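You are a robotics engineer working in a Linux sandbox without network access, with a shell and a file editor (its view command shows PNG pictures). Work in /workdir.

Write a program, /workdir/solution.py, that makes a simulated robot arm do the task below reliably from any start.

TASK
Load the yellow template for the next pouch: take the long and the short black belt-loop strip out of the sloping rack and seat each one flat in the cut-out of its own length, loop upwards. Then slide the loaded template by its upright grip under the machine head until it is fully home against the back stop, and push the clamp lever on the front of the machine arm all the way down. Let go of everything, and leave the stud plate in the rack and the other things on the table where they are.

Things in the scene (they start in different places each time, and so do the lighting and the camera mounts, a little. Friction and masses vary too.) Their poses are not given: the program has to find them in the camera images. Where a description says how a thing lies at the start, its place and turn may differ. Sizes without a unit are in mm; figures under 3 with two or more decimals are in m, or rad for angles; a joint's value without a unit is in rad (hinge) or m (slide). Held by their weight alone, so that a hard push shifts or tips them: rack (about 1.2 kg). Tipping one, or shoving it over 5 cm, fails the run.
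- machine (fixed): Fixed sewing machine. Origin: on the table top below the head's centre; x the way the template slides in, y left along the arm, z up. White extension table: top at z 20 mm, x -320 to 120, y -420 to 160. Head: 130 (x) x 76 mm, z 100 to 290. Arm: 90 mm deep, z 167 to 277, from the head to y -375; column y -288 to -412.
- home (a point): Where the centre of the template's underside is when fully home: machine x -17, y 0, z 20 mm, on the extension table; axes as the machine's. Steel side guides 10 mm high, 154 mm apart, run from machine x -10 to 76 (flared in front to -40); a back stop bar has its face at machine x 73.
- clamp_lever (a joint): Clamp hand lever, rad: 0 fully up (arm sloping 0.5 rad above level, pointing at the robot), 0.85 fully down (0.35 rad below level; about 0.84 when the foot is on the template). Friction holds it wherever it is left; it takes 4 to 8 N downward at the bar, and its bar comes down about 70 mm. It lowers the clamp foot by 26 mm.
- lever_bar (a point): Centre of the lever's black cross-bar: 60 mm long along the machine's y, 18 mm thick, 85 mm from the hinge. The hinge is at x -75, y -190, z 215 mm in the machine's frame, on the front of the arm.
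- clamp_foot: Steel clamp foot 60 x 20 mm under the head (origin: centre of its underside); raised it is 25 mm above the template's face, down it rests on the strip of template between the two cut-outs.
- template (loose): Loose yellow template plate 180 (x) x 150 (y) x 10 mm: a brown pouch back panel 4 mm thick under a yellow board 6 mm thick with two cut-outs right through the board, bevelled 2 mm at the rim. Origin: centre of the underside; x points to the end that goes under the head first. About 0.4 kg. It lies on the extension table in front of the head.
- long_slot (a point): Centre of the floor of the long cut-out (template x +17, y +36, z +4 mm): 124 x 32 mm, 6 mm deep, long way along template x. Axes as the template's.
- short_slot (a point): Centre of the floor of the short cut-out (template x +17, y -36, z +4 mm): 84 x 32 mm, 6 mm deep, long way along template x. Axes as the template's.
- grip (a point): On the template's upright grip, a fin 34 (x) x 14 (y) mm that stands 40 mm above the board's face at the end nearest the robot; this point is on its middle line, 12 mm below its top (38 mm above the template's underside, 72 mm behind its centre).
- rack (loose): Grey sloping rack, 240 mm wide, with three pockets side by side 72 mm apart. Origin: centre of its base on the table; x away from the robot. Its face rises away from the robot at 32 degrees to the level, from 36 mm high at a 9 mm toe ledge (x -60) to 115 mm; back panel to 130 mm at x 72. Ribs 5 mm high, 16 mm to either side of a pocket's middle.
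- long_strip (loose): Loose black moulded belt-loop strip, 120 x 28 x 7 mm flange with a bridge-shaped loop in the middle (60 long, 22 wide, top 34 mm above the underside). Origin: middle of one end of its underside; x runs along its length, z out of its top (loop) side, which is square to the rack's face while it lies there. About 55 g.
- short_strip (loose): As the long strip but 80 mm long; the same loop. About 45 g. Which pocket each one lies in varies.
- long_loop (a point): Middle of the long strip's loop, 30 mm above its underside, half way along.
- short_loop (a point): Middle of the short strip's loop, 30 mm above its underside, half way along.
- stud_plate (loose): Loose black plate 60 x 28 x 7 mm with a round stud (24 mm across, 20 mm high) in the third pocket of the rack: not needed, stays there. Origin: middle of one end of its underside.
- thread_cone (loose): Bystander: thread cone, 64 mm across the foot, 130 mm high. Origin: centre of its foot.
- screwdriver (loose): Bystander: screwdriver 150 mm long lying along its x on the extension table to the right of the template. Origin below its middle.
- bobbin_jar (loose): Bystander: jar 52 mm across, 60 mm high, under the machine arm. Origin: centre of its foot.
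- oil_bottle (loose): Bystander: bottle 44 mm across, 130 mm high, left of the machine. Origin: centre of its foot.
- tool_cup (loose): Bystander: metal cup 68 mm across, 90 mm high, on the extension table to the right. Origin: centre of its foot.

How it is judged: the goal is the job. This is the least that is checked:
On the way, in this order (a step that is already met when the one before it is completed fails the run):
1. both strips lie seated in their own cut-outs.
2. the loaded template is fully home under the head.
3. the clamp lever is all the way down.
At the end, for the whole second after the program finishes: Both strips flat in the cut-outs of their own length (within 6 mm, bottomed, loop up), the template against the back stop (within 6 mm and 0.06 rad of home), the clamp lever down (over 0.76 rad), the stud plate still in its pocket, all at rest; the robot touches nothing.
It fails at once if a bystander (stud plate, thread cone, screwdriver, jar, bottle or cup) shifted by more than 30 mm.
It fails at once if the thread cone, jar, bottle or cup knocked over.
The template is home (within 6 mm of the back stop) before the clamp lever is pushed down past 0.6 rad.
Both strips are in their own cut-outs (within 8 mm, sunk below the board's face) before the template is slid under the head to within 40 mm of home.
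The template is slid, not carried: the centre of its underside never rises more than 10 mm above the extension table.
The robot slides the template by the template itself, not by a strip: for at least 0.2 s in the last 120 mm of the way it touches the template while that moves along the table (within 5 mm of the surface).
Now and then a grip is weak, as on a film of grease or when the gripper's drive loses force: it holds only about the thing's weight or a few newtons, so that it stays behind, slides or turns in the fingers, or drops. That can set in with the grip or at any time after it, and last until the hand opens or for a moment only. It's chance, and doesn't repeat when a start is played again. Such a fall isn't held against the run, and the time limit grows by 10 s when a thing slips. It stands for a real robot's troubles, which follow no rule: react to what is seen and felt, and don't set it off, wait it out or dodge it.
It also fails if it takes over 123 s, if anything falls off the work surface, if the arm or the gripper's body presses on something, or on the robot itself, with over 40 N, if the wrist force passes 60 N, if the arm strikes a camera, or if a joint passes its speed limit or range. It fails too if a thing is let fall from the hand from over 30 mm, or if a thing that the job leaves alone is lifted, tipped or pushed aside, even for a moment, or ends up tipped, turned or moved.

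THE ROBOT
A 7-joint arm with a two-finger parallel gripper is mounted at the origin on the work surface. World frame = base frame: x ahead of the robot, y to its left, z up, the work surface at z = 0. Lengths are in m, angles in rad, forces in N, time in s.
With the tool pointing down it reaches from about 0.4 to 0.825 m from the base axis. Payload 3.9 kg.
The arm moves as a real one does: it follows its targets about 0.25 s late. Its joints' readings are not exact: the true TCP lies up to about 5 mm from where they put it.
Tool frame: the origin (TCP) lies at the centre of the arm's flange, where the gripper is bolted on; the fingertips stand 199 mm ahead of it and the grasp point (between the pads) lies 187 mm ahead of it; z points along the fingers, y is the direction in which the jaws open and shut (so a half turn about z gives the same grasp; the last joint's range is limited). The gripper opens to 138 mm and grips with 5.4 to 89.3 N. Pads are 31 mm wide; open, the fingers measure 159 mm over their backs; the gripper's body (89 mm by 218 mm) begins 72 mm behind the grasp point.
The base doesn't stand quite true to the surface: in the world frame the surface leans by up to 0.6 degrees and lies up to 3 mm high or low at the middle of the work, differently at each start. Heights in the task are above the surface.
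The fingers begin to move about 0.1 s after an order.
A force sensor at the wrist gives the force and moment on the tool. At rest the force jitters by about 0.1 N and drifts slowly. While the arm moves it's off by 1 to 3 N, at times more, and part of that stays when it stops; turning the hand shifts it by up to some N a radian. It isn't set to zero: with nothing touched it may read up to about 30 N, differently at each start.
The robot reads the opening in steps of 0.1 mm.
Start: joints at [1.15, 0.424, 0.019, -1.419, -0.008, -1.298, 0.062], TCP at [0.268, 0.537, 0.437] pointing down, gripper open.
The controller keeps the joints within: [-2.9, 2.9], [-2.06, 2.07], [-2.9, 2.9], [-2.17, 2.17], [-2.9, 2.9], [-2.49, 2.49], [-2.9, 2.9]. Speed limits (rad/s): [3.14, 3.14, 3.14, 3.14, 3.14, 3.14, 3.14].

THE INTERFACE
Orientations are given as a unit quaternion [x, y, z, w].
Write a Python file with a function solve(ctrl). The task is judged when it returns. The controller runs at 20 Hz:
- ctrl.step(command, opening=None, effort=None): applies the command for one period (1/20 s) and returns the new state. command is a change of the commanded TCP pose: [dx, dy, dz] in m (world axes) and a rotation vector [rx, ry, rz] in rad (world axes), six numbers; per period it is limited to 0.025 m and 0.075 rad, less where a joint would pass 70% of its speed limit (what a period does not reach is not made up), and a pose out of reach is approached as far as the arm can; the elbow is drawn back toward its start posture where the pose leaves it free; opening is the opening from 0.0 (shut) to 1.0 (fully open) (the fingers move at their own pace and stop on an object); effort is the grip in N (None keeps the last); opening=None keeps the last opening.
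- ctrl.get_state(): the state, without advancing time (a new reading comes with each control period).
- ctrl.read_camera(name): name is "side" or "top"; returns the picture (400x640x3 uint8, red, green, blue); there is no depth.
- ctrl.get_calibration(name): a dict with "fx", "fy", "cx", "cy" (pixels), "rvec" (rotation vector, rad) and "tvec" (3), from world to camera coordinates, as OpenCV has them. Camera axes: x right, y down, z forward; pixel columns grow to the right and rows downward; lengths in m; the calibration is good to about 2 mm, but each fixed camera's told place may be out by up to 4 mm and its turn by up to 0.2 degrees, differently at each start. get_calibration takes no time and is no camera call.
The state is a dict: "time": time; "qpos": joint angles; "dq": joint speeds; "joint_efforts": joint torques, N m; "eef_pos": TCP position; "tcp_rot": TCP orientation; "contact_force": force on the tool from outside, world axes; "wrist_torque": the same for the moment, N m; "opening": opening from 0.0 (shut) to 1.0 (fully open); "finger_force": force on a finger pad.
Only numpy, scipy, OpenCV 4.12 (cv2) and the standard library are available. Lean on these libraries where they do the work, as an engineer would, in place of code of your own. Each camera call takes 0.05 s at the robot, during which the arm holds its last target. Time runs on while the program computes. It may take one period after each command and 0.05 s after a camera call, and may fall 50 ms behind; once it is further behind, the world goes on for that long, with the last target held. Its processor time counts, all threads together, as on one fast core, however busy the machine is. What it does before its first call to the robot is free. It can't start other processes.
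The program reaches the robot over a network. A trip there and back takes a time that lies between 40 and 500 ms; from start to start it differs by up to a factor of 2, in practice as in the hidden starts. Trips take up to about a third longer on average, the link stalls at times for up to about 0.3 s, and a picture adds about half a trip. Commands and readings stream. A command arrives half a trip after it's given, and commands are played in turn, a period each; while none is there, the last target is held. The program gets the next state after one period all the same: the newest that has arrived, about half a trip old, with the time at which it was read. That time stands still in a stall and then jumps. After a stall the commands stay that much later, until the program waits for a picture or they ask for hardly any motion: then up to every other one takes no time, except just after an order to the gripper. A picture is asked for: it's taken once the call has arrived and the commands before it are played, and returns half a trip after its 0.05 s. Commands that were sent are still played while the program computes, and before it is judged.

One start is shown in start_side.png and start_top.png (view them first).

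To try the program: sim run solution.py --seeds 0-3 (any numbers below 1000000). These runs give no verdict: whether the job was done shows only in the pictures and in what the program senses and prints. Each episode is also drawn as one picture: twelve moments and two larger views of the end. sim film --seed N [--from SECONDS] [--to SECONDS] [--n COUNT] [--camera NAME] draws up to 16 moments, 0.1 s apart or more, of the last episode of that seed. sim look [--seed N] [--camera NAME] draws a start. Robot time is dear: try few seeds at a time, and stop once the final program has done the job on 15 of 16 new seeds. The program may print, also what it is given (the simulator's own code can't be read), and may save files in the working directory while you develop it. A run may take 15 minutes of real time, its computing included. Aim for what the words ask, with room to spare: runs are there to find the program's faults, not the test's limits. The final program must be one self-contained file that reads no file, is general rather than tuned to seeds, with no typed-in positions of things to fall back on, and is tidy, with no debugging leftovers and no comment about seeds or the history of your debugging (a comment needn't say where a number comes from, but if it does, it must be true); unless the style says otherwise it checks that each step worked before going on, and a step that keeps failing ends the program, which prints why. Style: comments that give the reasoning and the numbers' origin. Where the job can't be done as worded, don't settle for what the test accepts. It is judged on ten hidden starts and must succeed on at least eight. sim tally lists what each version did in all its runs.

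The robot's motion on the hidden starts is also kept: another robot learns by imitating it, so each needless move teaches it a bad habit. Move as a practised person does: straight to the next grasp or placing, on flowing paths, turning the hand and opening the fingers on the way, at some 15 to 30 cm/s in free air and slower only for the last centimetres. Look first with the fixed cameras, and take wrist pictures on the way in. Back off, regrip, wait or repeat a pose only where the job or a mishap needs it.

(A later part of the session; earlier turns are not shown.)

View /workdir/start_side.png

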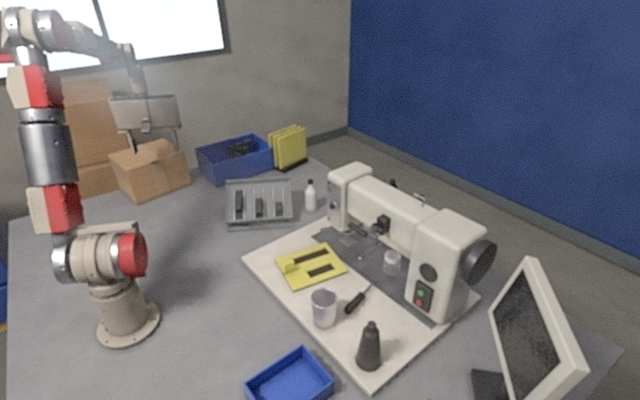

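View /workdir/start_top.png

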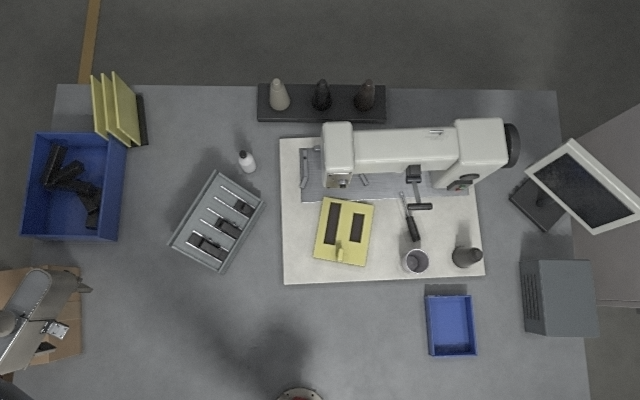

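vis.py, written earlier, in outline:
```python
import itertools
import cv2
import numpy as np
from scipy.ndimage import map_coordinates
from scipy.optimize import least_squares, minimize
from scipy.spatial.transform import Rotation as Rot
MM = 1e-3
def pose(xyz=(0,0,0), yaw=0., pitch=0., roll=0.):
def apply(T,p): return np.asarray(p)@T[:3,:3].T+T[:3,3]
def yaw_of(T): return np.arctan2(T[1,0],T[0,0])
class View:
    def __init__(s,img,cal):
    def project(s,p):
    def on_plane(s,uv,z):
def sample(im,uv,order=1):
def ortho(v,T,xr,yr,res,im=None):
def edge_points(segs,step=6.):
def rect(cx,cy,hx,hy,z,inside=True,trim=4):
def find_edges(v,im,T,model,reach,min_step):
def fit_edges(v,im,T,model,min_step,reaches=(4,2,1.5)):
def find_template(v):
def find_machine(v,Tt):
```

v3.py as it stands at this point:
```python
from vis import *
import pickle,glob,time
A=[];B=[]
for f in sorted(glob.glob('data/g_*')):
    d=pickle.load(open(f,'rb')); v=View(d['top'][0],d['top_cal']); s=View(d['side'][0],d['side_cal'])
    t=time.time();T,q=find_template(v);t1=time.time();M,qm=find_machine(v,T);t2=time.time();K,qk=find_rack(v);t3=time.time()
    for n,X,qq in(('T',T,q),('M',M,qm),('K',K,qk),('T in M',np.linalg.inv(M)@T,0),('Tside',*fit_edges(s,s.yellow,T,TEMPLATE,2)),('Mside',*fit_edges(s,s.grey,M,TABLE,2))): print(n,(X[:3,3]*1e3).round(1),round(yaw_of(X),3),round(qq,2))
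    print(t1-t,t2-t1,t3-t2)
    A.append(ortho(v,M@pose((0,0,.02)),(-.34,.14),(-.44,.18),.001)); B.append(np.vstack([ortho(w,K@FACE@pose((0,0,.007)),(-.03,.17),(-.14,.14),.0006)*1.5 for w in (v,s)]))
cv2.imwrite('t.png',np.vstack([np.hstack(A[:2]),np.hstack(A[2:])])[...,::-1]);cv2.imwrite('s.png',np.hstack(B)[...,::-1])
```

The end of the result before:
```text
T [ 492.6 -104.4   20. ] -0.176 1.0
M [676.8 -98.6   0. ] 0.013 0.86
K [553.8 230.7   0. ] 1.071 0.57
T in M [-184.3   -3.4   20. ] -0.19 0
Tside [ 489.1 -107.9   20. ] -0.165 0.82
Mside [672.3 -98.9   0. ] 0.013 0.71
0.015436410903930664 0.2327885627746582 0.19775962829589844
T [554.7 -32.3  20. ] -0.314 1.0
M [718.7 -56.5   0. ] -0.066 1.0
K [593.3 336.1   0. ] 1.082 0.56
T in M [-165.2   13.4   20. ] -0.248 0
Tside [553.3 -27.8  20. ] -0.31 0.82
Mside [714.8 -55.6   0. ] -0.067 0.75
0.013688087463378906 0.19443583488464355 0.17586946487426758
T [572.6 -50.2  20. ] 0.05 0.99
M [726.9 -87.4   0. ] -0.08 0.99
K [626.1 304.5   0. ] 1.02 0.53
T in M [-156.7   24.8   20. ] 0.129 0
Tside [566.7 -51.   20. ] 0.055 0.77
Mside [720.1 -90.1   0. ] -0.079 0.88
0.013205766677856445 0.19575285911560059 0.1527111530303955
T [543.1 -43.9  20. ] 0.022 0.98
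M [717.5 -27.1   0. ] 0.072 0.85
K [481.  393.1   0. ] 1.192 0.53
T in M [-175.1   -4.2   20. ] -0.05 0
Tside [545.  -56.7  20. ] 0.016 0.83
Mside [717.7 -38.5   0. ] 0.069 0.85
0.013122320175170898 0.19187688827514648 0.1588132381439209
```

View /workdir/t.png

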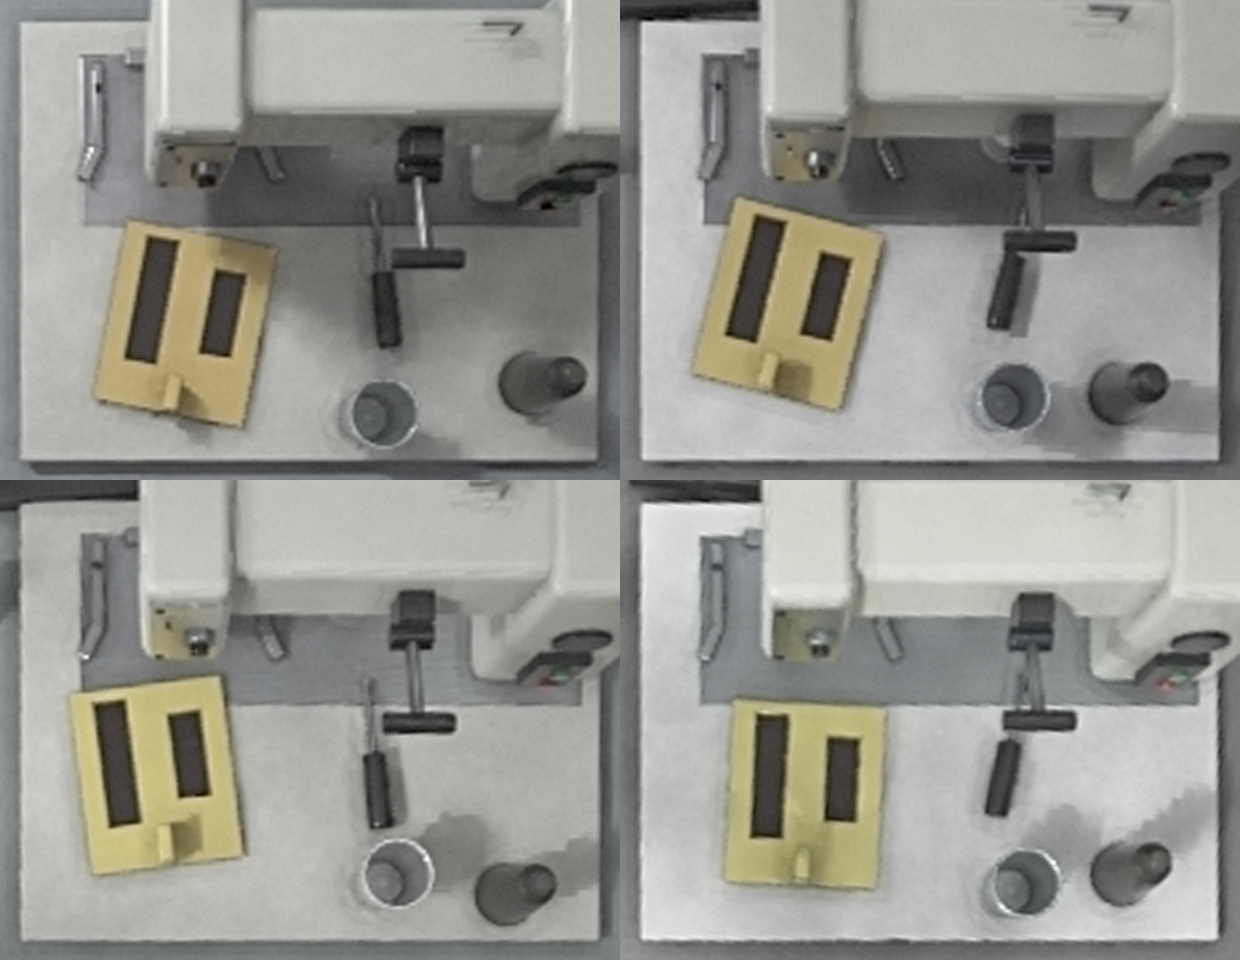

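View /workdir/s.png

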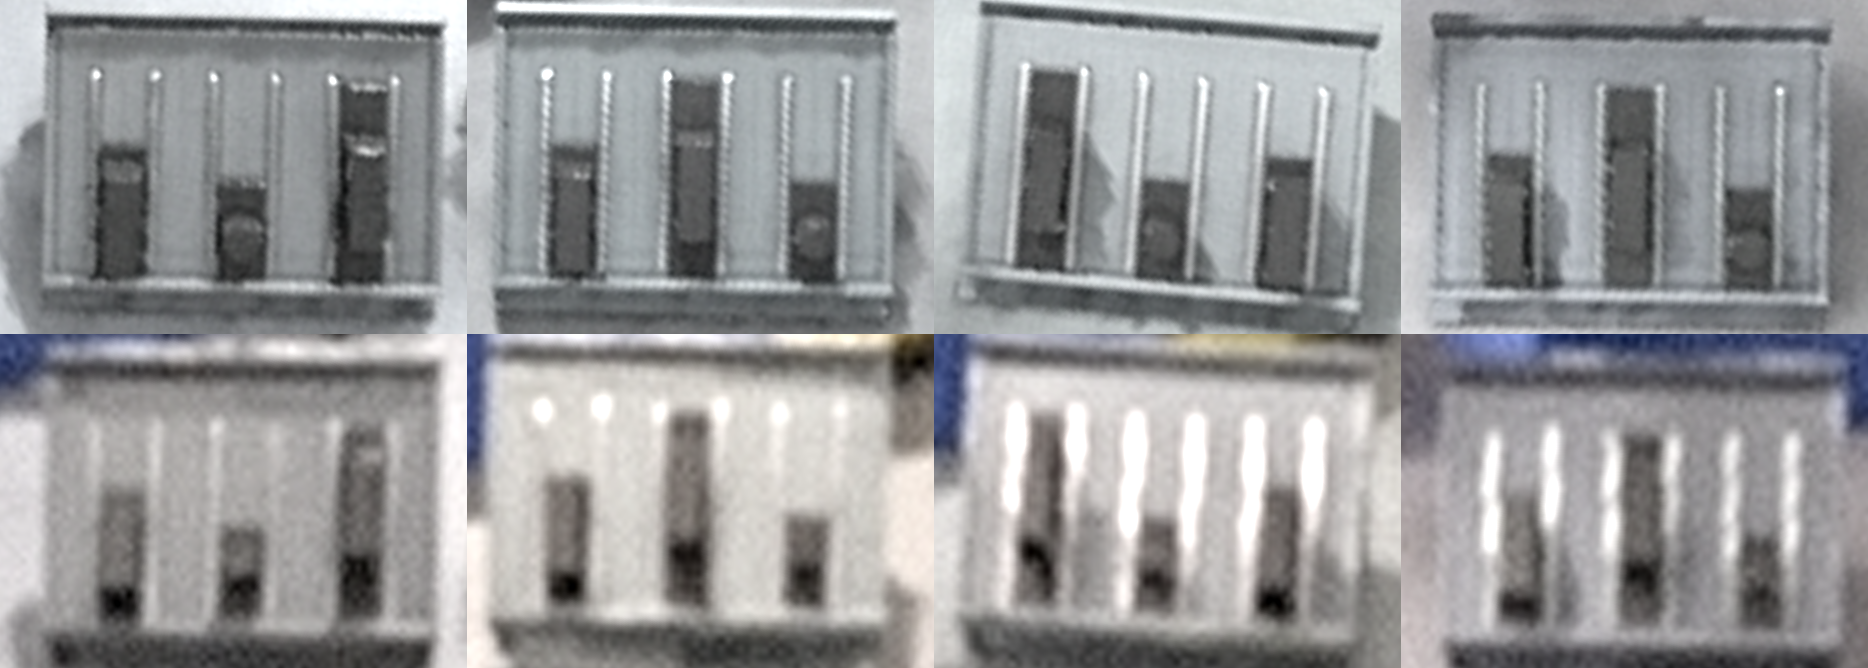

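```bash
cd /workdir; cat >> vis.py <<'E'
def refine_rack(v,K):
    lg=np.log(v.grey+10)
    F=K@FACE
    ribs=[]
    for y in (-90,-54,-18,18,54,90):
        ribs+=[((10,y-3,4),(122,y-3,4)),((122,y+3,4),(10,y+3,4))]
    xs=np.arange(-12,13.)
    def step(x,y):
        p=np.array([[(x+dx+s,y+k,7) for k in(-7,0,7) for s in (3,6,-3,-6)] for dx in xs])*MM
        return sample(lg,v.project(apply(F,p)))@np.tile([1,1,-1,-1],3)/6
    perms=list(itertools.permutations((120,80,60)))
    sc=np.array([sum(step(L,y) for L,y in zip(p,(-72,0,72))) for p in perms])
    i,j=np.unravel_index(sc.argmax(),sc.shape); perm=perms[i]
    K=K@pose((xs[j]*MM*np.cos(SLOPE),0,0))
    ends=[((L,y+11,7),(L,y-11,7)) for L,y in zip(perm,(-72,0,72))]
    a,b=edge_points(ribs,8),edge_points(ends,2)
    model=(apply(FACE,np.vstack([a[0],b[0]])),np.vstack([a[1],b[1]])@FACE[:3,:3].T)
    K,q=fit_edges(v,lg,K,model,.02,(3,2,1.5))
    return K,q,dict(zip(perm,(-.072,0,.072))),np.sort(sc.max(1))[-2:],model
E
cat > mot.py <<'E'
FLIP=np.diag([1.,-1,-1]); REACH=.187
def hand_pose(h): return pose(h[:3],*h[3:])
def hand_of(T): return np.r_[T[:3,3],Rot.from_matrix(T[:3,:3]).as_euler('ZYX')]
class Arm:
    def __init__(s,ctrl):
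        s.ctrl=ctrl; s.state=ctrl.get_state(); s.cmd=s.hand(); s.log=[]; s.pics={}; s.open=1.
    def hand(s):
        T=np.eye(4); T[:3,:3]=Rot.from_quat(s.state['tcp_rot']).as_matrix()@FLIP
        T[:3,3]=s.state['eef_pos']-REACH*T[:3,2]; return hand_of(T)
    def step(s,h,width=None,effort=None):
        A,B=hand_pose(s.cmd),hand_pose(h)
        d=np.r_[apply(B,[0,0,REACH])-apply(A,[0,0,REACH]),Rot.from_matrix(B[:3,:3]@A[:3,:3].T).as_rotvec()]
        s.state=s.ctrl.step(d,None if width is None else width/.138,effort); s.cmd=np.array(h)
        s.log.append((s.cmd,s.hand(),s.state))
    def wait(s,t,**k):
        for _ in range(round(t*20)): s.step(s.cmd,**k)
    def move(s,*legs,**k):
        t0=0; subs=[]; p=s.cmd; prev=0
        for h,v in legs:
            d=h-p; T=max(.4,1.5*np.linalg.norm(d[:3])/v,1.5*np.linalg.norm(d[3:])/.9)
            t0-=.5*min(T,prev); subs.append((t0,T,d)); t0+=T; prev=T; p=h
        start=s.cmd
        for t in np.arange(.05,t0+.05,.05):
            s.step(start+sum(d*(lambda u:u*u*(3-2*u))(np.clip((t-a)/T,0,1)) for a,T,d in subs),**k)
    def look(s,name):
        return View(s.ctrl.read_camera(name),s.ctrl.get_calibration(name))
    def snap(s,tag):
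        s.pics[tag]={n:(s.ctrl.read_camera(n),s.ctrl.get_calibration(n)) for n in('top','side')}
        s.wait(.05); s.pics[tag]['hand']=s.hand(); s.pics[tag]['state']=s.state
E
cat > e1.py <<'E'
import pickle
def solve(ctrl):
    a=Arm(ctrl); a.snap('start'); v=View(*a.pics['start']['top'])
    T,_=find_template(v); M,_=find_machine(v,T); K,q,pock,sc,_=refine_rack(v,find_rack(v)[0]); print(q,pock,sc)
    try:
      for L,y in ((120,.036),(80,-.036)):
        G=K@FACE@pose((L*MM/2,pock[L],.028))
        a.move((hand_of(G@pose((0,0,.06))),.3),(hand_of(G),.1),width=.05); a.wait(.5); a.snap('pre%d'%L)
        a.wait(1.2,width=0.,effort=15); a.snap('grip%d'%L)
        S=T@pose((.017,y,.004+.028)); up=hand_of(G@pose((0,0,.05)))
        a.move((up,.15),(hand_of(S@pose((-.02,.06,.08))),.3)); a.wait(.5); a.snap('high%d'%L)
        a.move((hand_of(S@pose((0,0,.018))),.15)); a.wait(.6); a.snap('hover%d'%L)
        f0=a.state['contact_force'][2]
        for i in range(90):
            a.step(a.cmd-[0,0,.0003,0,0,0])
            if a.state['contact_force'][2]-f0>6: break
        a.wait(.6); a.snap('down%d'%L)
        a.wait(.8,width=.045); a.move((hand_of(S@pose((0,.02,.06))),.15),(hand_of(S@pose((-.02,.2,.14))),.3)); a.wait(.4); a.snap('after%d'%L)
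    finally:
        pickle.dump(dict(log=a.log,pics=a.pics,T=T,M=M,K=K,pock=pock),open('/workdir/data/e1_%d.pkl'%round(T[0,3]*1e3),'wb'))
E
cat vis.py mot.py e1.py > x.py
cat > v3.py <<'E'
from vis import *
import pickle,glob,time
B=[]
for f in sorted(glob.glob('data/g_*')):
    d=pickle.load(open(f,'rb'))
    for im in d['top']:
        v=View(im,d['top_cal']); K,q,p,sc,m=refine_rack(v,find_rack(v)[0]); print((K[:2,3]*1e3).round(1),round(yaw_of(K),3),q,p,sc)
E
python3 v3.py && sim run x.py --seeds 2-3
```

```text
[558.  226.4] 1.033 0.6616915422885572 {120: -0.072, 60: 0, 80: 0.072} [0.85304765 1.23623363]
[557.9 226.4] 1.033 0.6567164179104478 {120: -0.072, 60: 0, 80: 0.072} [0.92137031 1.1882027 ]
[558.1 226.6] 1.03 0.6716417910447762 {120: -0.072, 60: 0, 80: 0.072} [0.92222607 1.22915681]
[590.7 339.2] 1.062 0.8706467661691543 {60: -0.072, 120: 0, 80: 0.072} [0.8006769 1.5409805]
[590.7 339.2] 1.061 0.8706467661691543 {60: -0.072, 120: 0, 80: 0.072} [0.76117134 1.50338244]
[590.7 339.2] 1.061 0.8706467661691543 {60: -0.072, 120: 0, 80: 0.072} [0.79951835 1.52223571]
[627.2 305.6] 0.928 1.0 {80: -0.072, 60: 0, 120: 0.072} [1.02953966 1.08339175]
[627.2 305.6] 0.928 1.0 {80: -0.072, 60: 0, 120: 0.072} [1.02403577 1.10791898]
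[627.2 305.6] 0.928 1.0 {80: -0.072, 60: 0, 120: 0.072} [1.00605083 1.08860564]
[476.7 391.6] 1.182 0.9104477611940298 {60: -0.072, 120: 0, 80: 0.072} [0.57049322 1.50418695]
[476.7 391.6] 1.179 0.9104477611940298 {60: -0.072, 120: 0, 80: 0.072} [0.5791496 1.5322446]
[476.7 391.6] 1.18 0.9104477611940298 {60: -0.072, 120: 0, 80: 0.072} [0.57845489 1.53999813]
seed 2: ran (46.62 s, 0.52 s of it while the program computed)
  peaks (forces smoothed over 0.04 s; joint_speed as a share of its limit): {'wrist_N': 21.14, 'joint_speed': 0.4}
  printed:
    0.8706467661691543 {60: -0.072, 120: 0, 80: 0.072} [0.8006769 1.5409805]
seed 3: ran (42.53 s, 0.54 s of it while the program computed)
  peaks (forces smoothed over 0.04 s; joint_speed as a share of its limit): {'wrist_N': 27.57, 'joint_speed': 0.57}
  printed:
    0.6616915422885572 {120: -0.072, 60: 0, 80: 0.072} [0.85304765 1.23623363]
seed 2 drawn, picture: /workdir/pics/film_6_2.png
seed 3 drawn, picture: /workdir/pics/film_6_3.png
2 run
```

```bash
cd /workdir; cat > v4.py <<'E'
from vis import *
import pickle,glob
for n,f in enumerate(sorted(glob.glob('data/e1_*'))):
    d=pickle.load(open(f,'rb')); rows=[]
    for cam in ('top','side'):
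      for L in (120,80):
        r=[]
        for t in ('pre','grip','high','hover','down','after'):
            p=d['pics'][t+str(L)]; v=View(*p[cam]); c=v.project(p['hand'][:3]+[0,0,.03] if t!='after' else d['T'][:3,3]); h=60 if cam=='top' else 45
            k=320/(2*h)
            r.append(cv2.warpAffine(v.rgb,np.array([[k,0,160-k*c[0]],[0,k,160-k*c[1]]]),(320,320),flags=cv2.INTER_CUBIC))
        rows.append(np.hstack(r))
    cv2.imwrite('ts'[n]+'.png',np.vstack(rows)[...,::-1]*1.2)
    for t,p in d['pics'].items(): print(t,p['hand'].round(4),p['state']['contact_force'].round(1),round(p['state']['opening']*138,1),round(p['state']['finger_force'],1))
E
python3 v4.py 2>&1 | grep -v WARN
```

View /workdir/t.png

View /workdir/s.png

View /workdir/pics/film_6_2.png

```text
start [0.2651 0.5359 0.2465 1.1113 0.0047 0.0071] [ 6.1 -0.2  0.7] 138.0 0.0
pre120 [ 0.6119  0.1688  0.0965  1.0279 -0.5648 -0.0068] [ 6.4 -0.1  0.3] 50.0 0.0
grip120 [ 0.6096  0.172   0.0955  1.0325 -0.5631 -0.0017] [-0.4 -2.4 17.4] 22.1 14.9
high120 [ 0.5099 -0.0099  0.1363 -0.1792 -0.0079 -0.0066] [ 5.6 -0.2 -0.5] 22.0 14.9
hover120 [ 0.5172 -0.0726  0.0732 -0.1796 -0.0037 -0.0072] [ 6.2 -0.4 -0.4] 22.0 14.9
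down120 [ 0.5184 -0.0717  0.0614 -0.1681 -0.0042 -0.0065] [ 3.1  3.5 27.7] 22.0 15.0
after120 [ 0.5329  0.1276  0.1957 -0.1796 -0.005  -0.0071] [ 6.4 -0.5  0.2] 45.0 0.0
pre80 [ 0.4766  0.229   0.0845  1.0288 -0.5621 -0.0037] [6.4 0.2 0.5] 50.0 0.0
grip80 [ 0.4771  0.2296  0.0851  1.0299 -0.5633 -0.0038] [ 2.6 -1.2  3.8] 22.1 14.8
high80 [ 0.4963 -0.0808  0.1361 -0.1793 -0.0057 -0.0069] [ 6.6 -0.7 -0.2] 22.1 14.8
hover80 [ 0.5046 -0.1436  0.0734 -0.1797 -0.0042 -0.007 ] [ 6.3 -0.2 -0.3] 22.1 14.8
down80 [ 0.5047 -0.1436  0.0581 -0.1796 -0.0049 -0.0071] [ 6.6 -0.2  0.2] 22.0 14.8
after80 [ 0.5202  0.0568  0.1957 -0.1795 -0.005  -0.0072] [ 6.1 -0.6  0.4] 45.0 0.0
start [ 0.2634  0.5405  0.2498  1.1099 -0.0028  0.0079] [ -0.4  -5.  -19.6] 138.0 0.0
pre120 [ 0.5834  0.3153  0.092   1.0608 -0.5563 -0.0072] [ -0.6  -5.2 -19.7] 50.0 0.0
grip120 [ 0.5839  0.3158  0.0919  1.057  -0.5579 -0.0051] [ -1.9  -2.2 -15.2] 22.3 15.8
high120 [ 0.5846  0.0565  0.1328 -0.3151  0.0015 -0.0074] [ -1.1  -5.1 -20.4] 22.3 15.7
hover120 [ 0.5845 -0.0068  0.0704 -0.3152  0.0028 -0.008 ] [ -0.9  -5.4 -20.6] 22.3 15.7
down120 [ 0.5842 -0.0063  0.052  -0.3079  0.0054 -0.0089] [-4.7 -2.8  0.8] 22.3 18.3
after120 [ 0.6272  0.1893  0.1925 -0.3155  0.0024 -0.0079] [ -1.2  -5.7 -19.5] 45.0 0.0
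pre80 [ 0.5118  0.3361  0.0813  1.0617 -0.5564 -0.0071] [ -1.   -5.6 -19.6] 50.0 0.0
grip80 [ 0.5124  0.335   0.0813  1.0596 -0.5562 -0.0067] [ -2.4  -4.9 -19.8] 22.3 15.0
high80 [ 0.5628 -0.012   0.133  -0.315   0.0011 -0.0074] [ -1.6  -5.5 -20.4] 22.3 15.0
hover80 [ 0.562  -0.0754  0.0694 -0.3153  0.0042 -0.0085] [ -1.6  -5.2 -20.3] 22.3 15.0
down80 [ 0.5611 -0.0745  0.0504 -0.3099  0.0074 -0.0083] [-3.9 -3.  -6.7] 22.1 17.9
after80 [ 0.605   0.1208  0.1925 -0.3156  0.0024 -0.008 ] [ -1.4  -5.3 -19.5] 45.0 0.0
```

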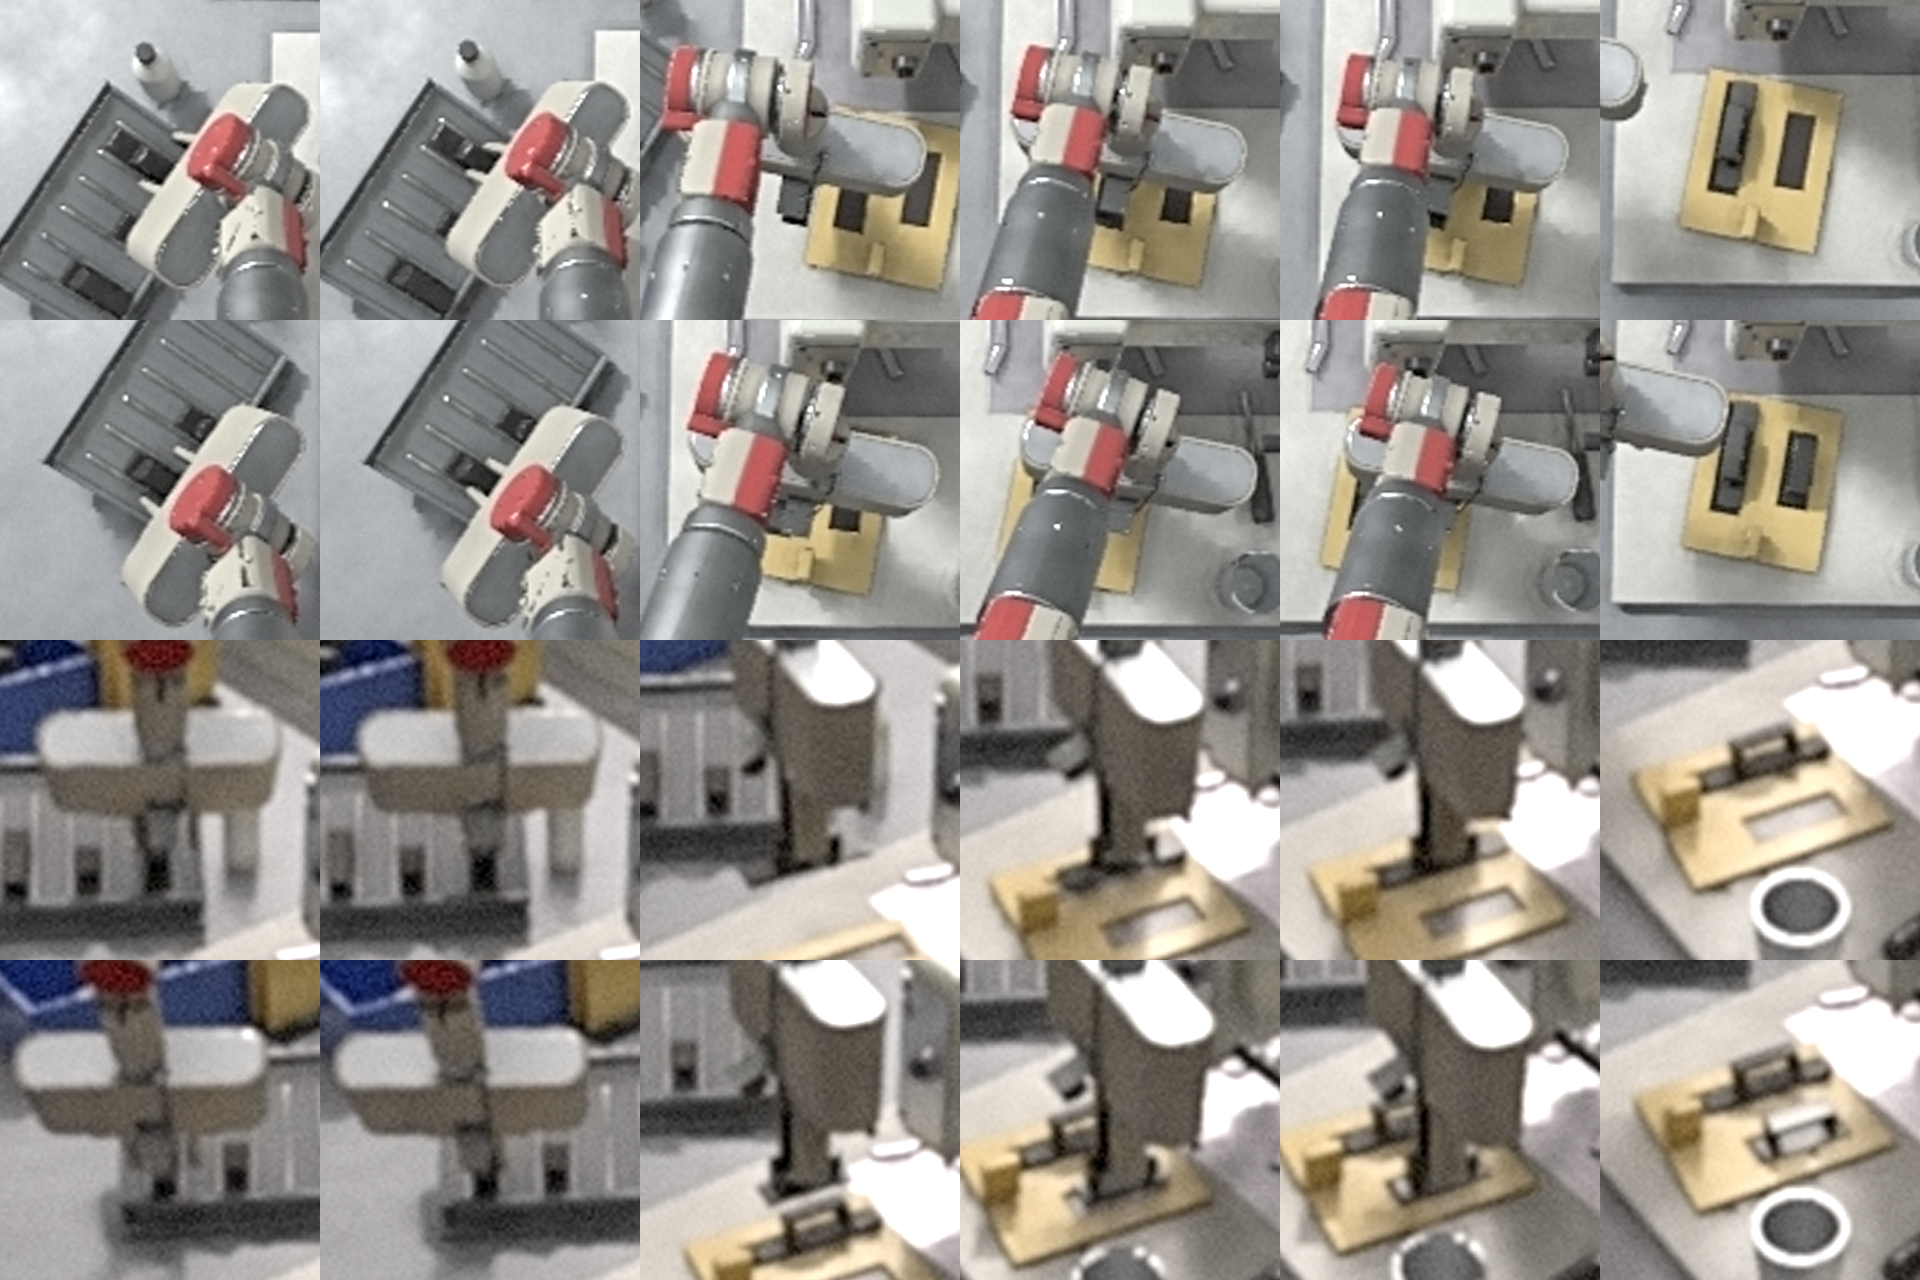

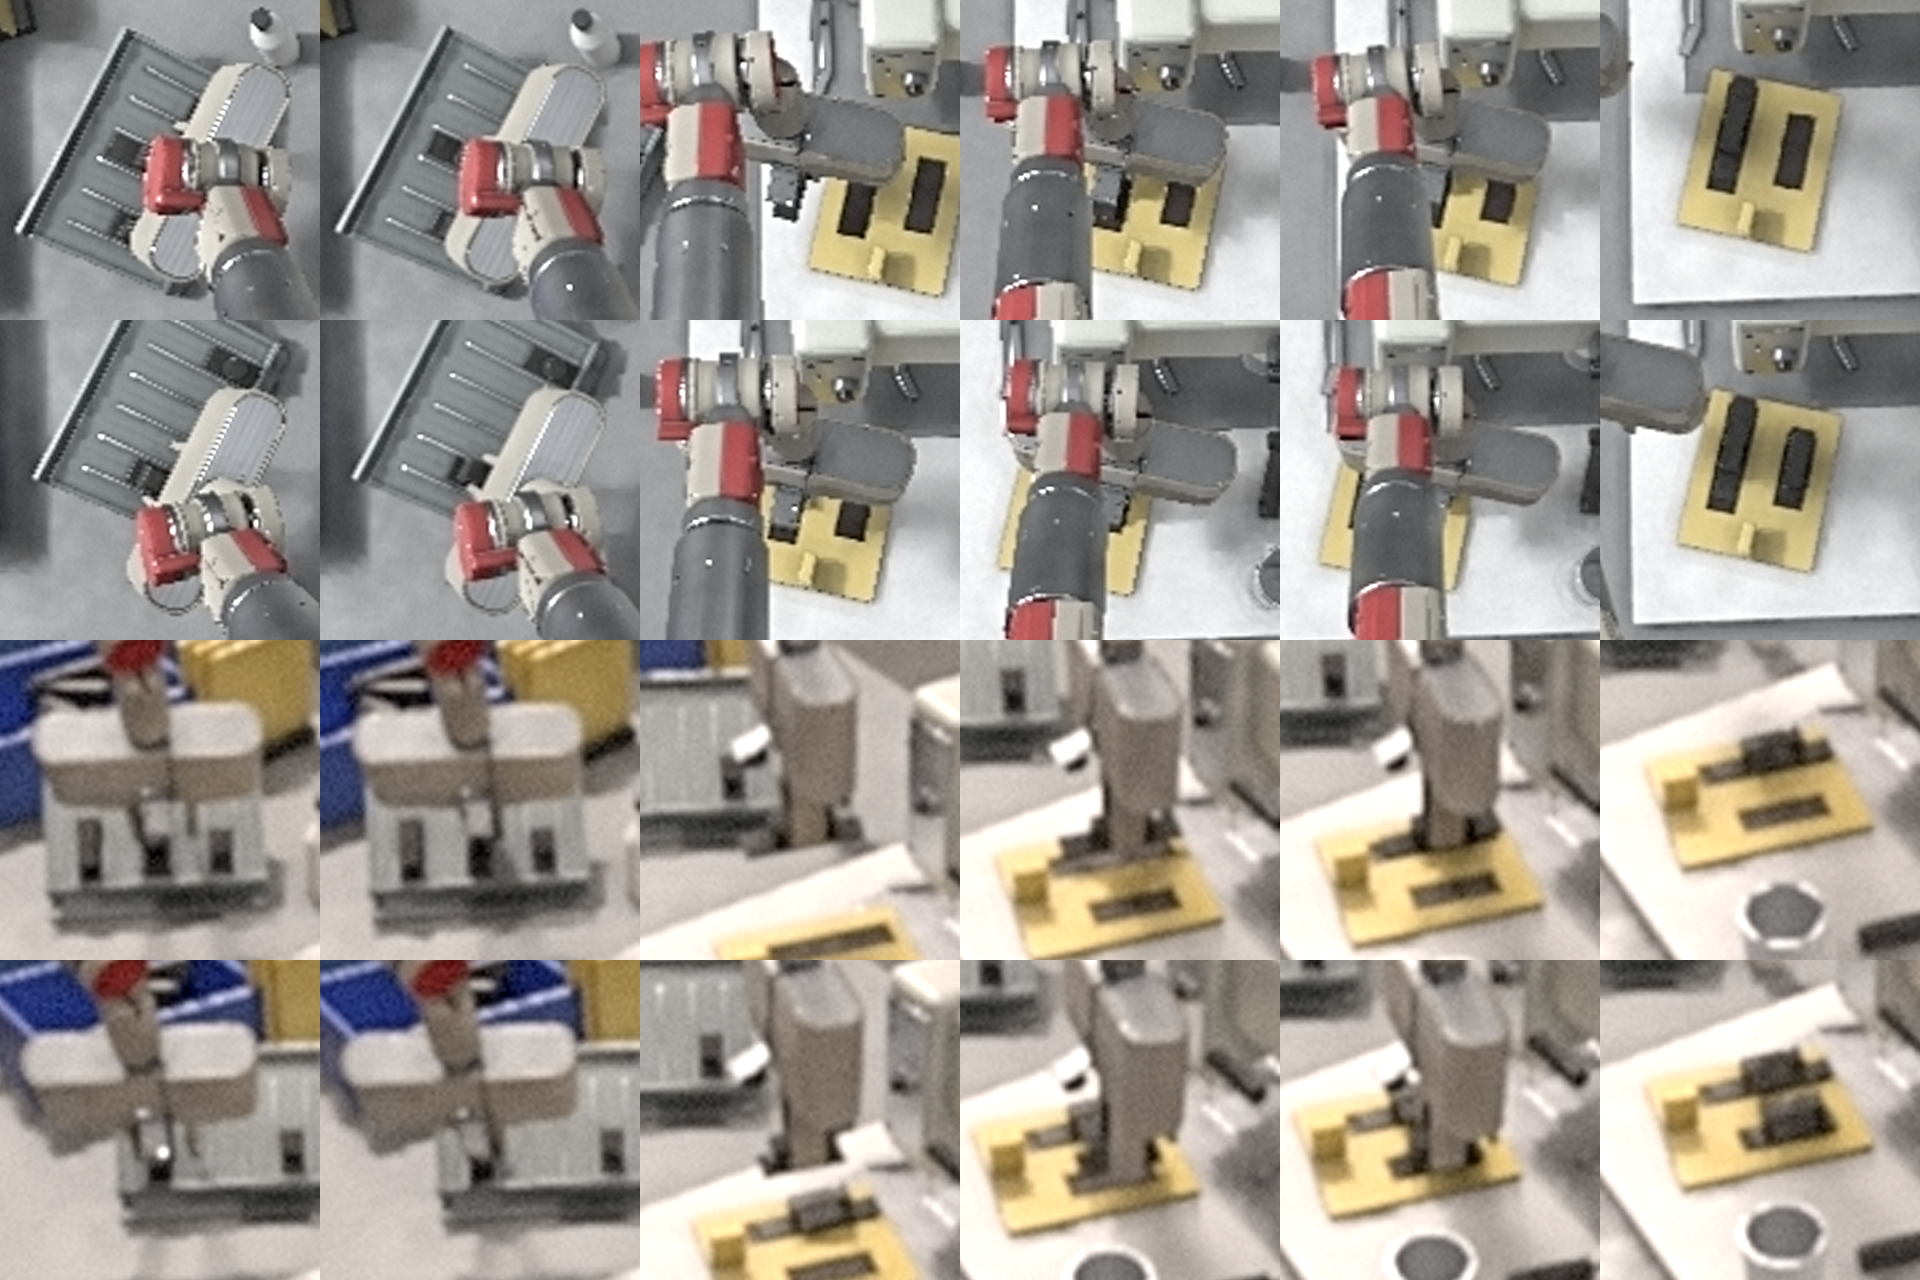

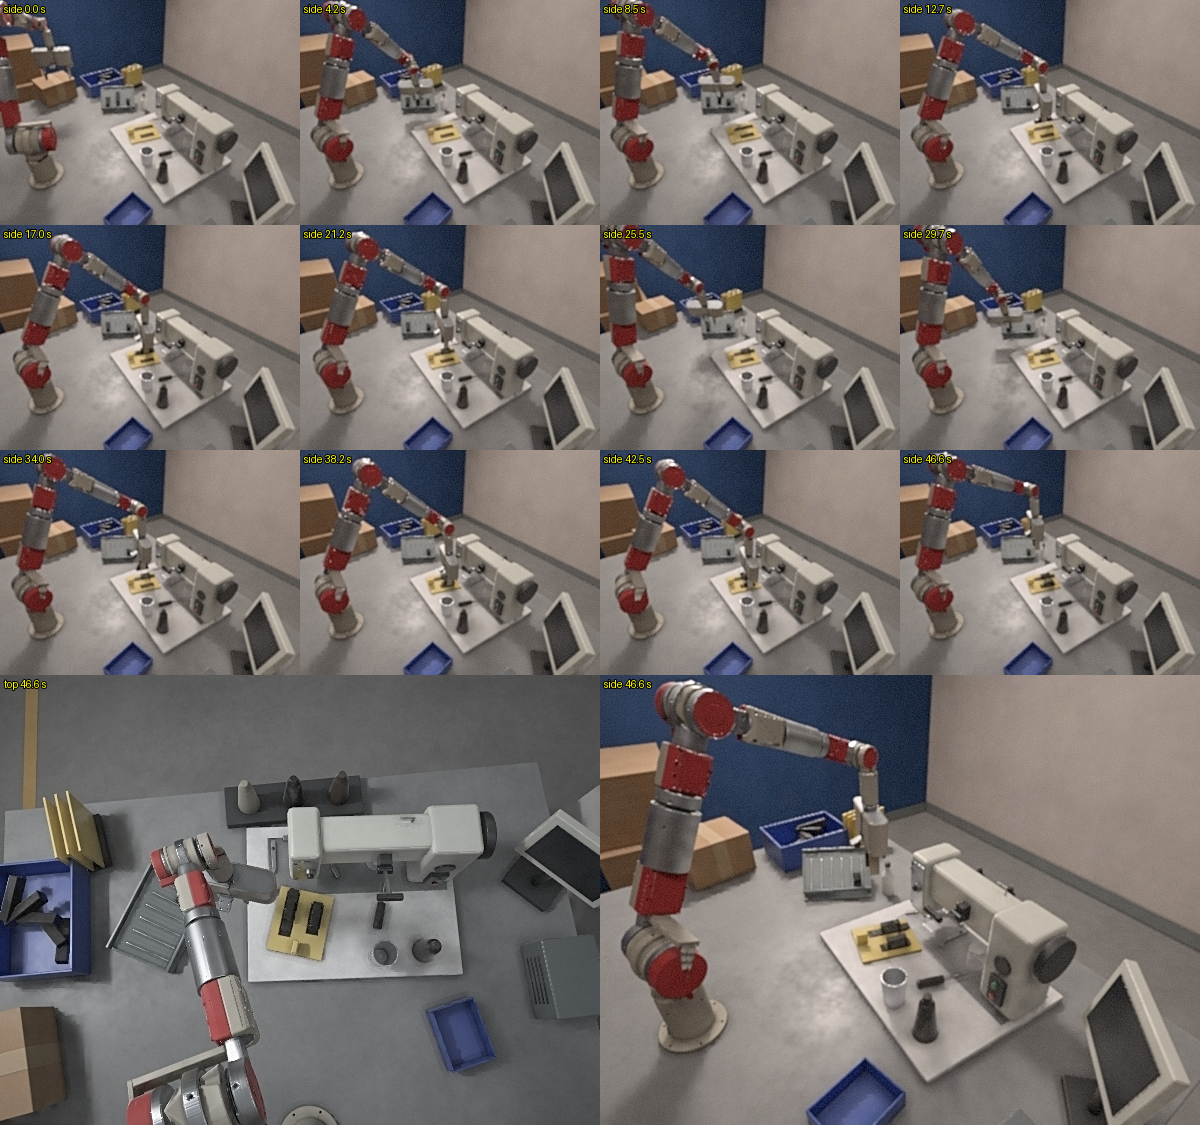

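```bash
cd /workdir; cat > plot.py <<'E'
import numpy as np,cv2
def plot(t,panels,fn,W=1800,H=170):
    out=[]
    for name,Y in panels:
        Y=np.asarray(Y,float).reshape(len(t),-1); im=np.full((H,W,3),255,np.uint8); lo,hi=Y.min(),Y.max()+1e-9
        X=(t-t[0])/(t[-1]-t[0])*(W-60)+55
        for s in range(int(t[0])+1,int(t[-1])+1):
            x=int((s-t[0])/(t[-1]-t[0])*(W-60)+55); cv2.line(im,(x,0),(x,H),(230,230,230)); cv2.putText(im,str(s),(x,H-2),0,.35,(0,0,0))
        for g in np.linspace(lo,hi,5):
            y=int(H-12-(g-lo)/(hi-lo)*(H-24)); cv2.line(im,(50,y),(W,y),(220,220,220)); cv2.putText(im,'%.1f'%g,(0,y+4),0,.4,(0,0,0))
        for y,c in zip(Y.T,[(0,0,255),(0,160,0),(255,0,0),(0,0,0)]):
            cv2.polylines(im,[np.c_[X,H-12-(y-lo)/(hi-lo)*(H-24)].astype(np.int32)],False,c,1,cv2.LINE_AA)
        cv2.putText(im,name,(60,14),0,.5,(0,0,0)); out.append(im)
    cv2.imwrite(fn,np.vstack(out))
E
cat > v5.py <<'E'
from vis import *; from plot import plot
import pickle,glob
np.set_printoptions(suppress=True,linewidth=200)
Q=[];P=[];RR=[]
for n,f in enumerate(sorted(glob.glob('data/e1_*'))):
    d=pickle.load(open(f,'rb')); L=d['log']; c=np.array([l[0] for l in L]);h=np.array([l[1] for l in L]); g=lambda k:np.array([l[2][k] for l in L]); t=g('time')
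    F=g('contact_force'); F-=F[0]; Tq=g('wrist_torque'); Tq-=Tq[0]
    plot(t,[('z',np.c_[c[:,2],h[:,2]].clip(0,.11)*1e3),('err',(h-c)[:,:3].clip(-.008,.008)*1e3),('rot err',(h-c)[:,3:].clip(-.02,.02)*1e3),('F',F),('Fclip',F.clip(-3,3)),('Tq',Tq),('open',np.c_[g('opening')*138,g('finger_force')].clip(0,60))],'ts'[n]+'.png')
    print(g('qpos').min(0).round(2),g('qpos').max(0).round(2))
E
python3 v5.py
```

View /workdir/t.png

View /workdir/s.png

```text
[-0.14  0.16 -0.46 -2.16 -0.05 -1.29 -1.64] [ 1.15  0.52  0.16 -1.43  0.97 -0.41  0.48]
[-0.04  0.27 -0.38 -2.08 -0.12 -1.29 -1.22] [ 1.15  0.6   0.48 -1.33  0.64 -0.25  0.68]
```

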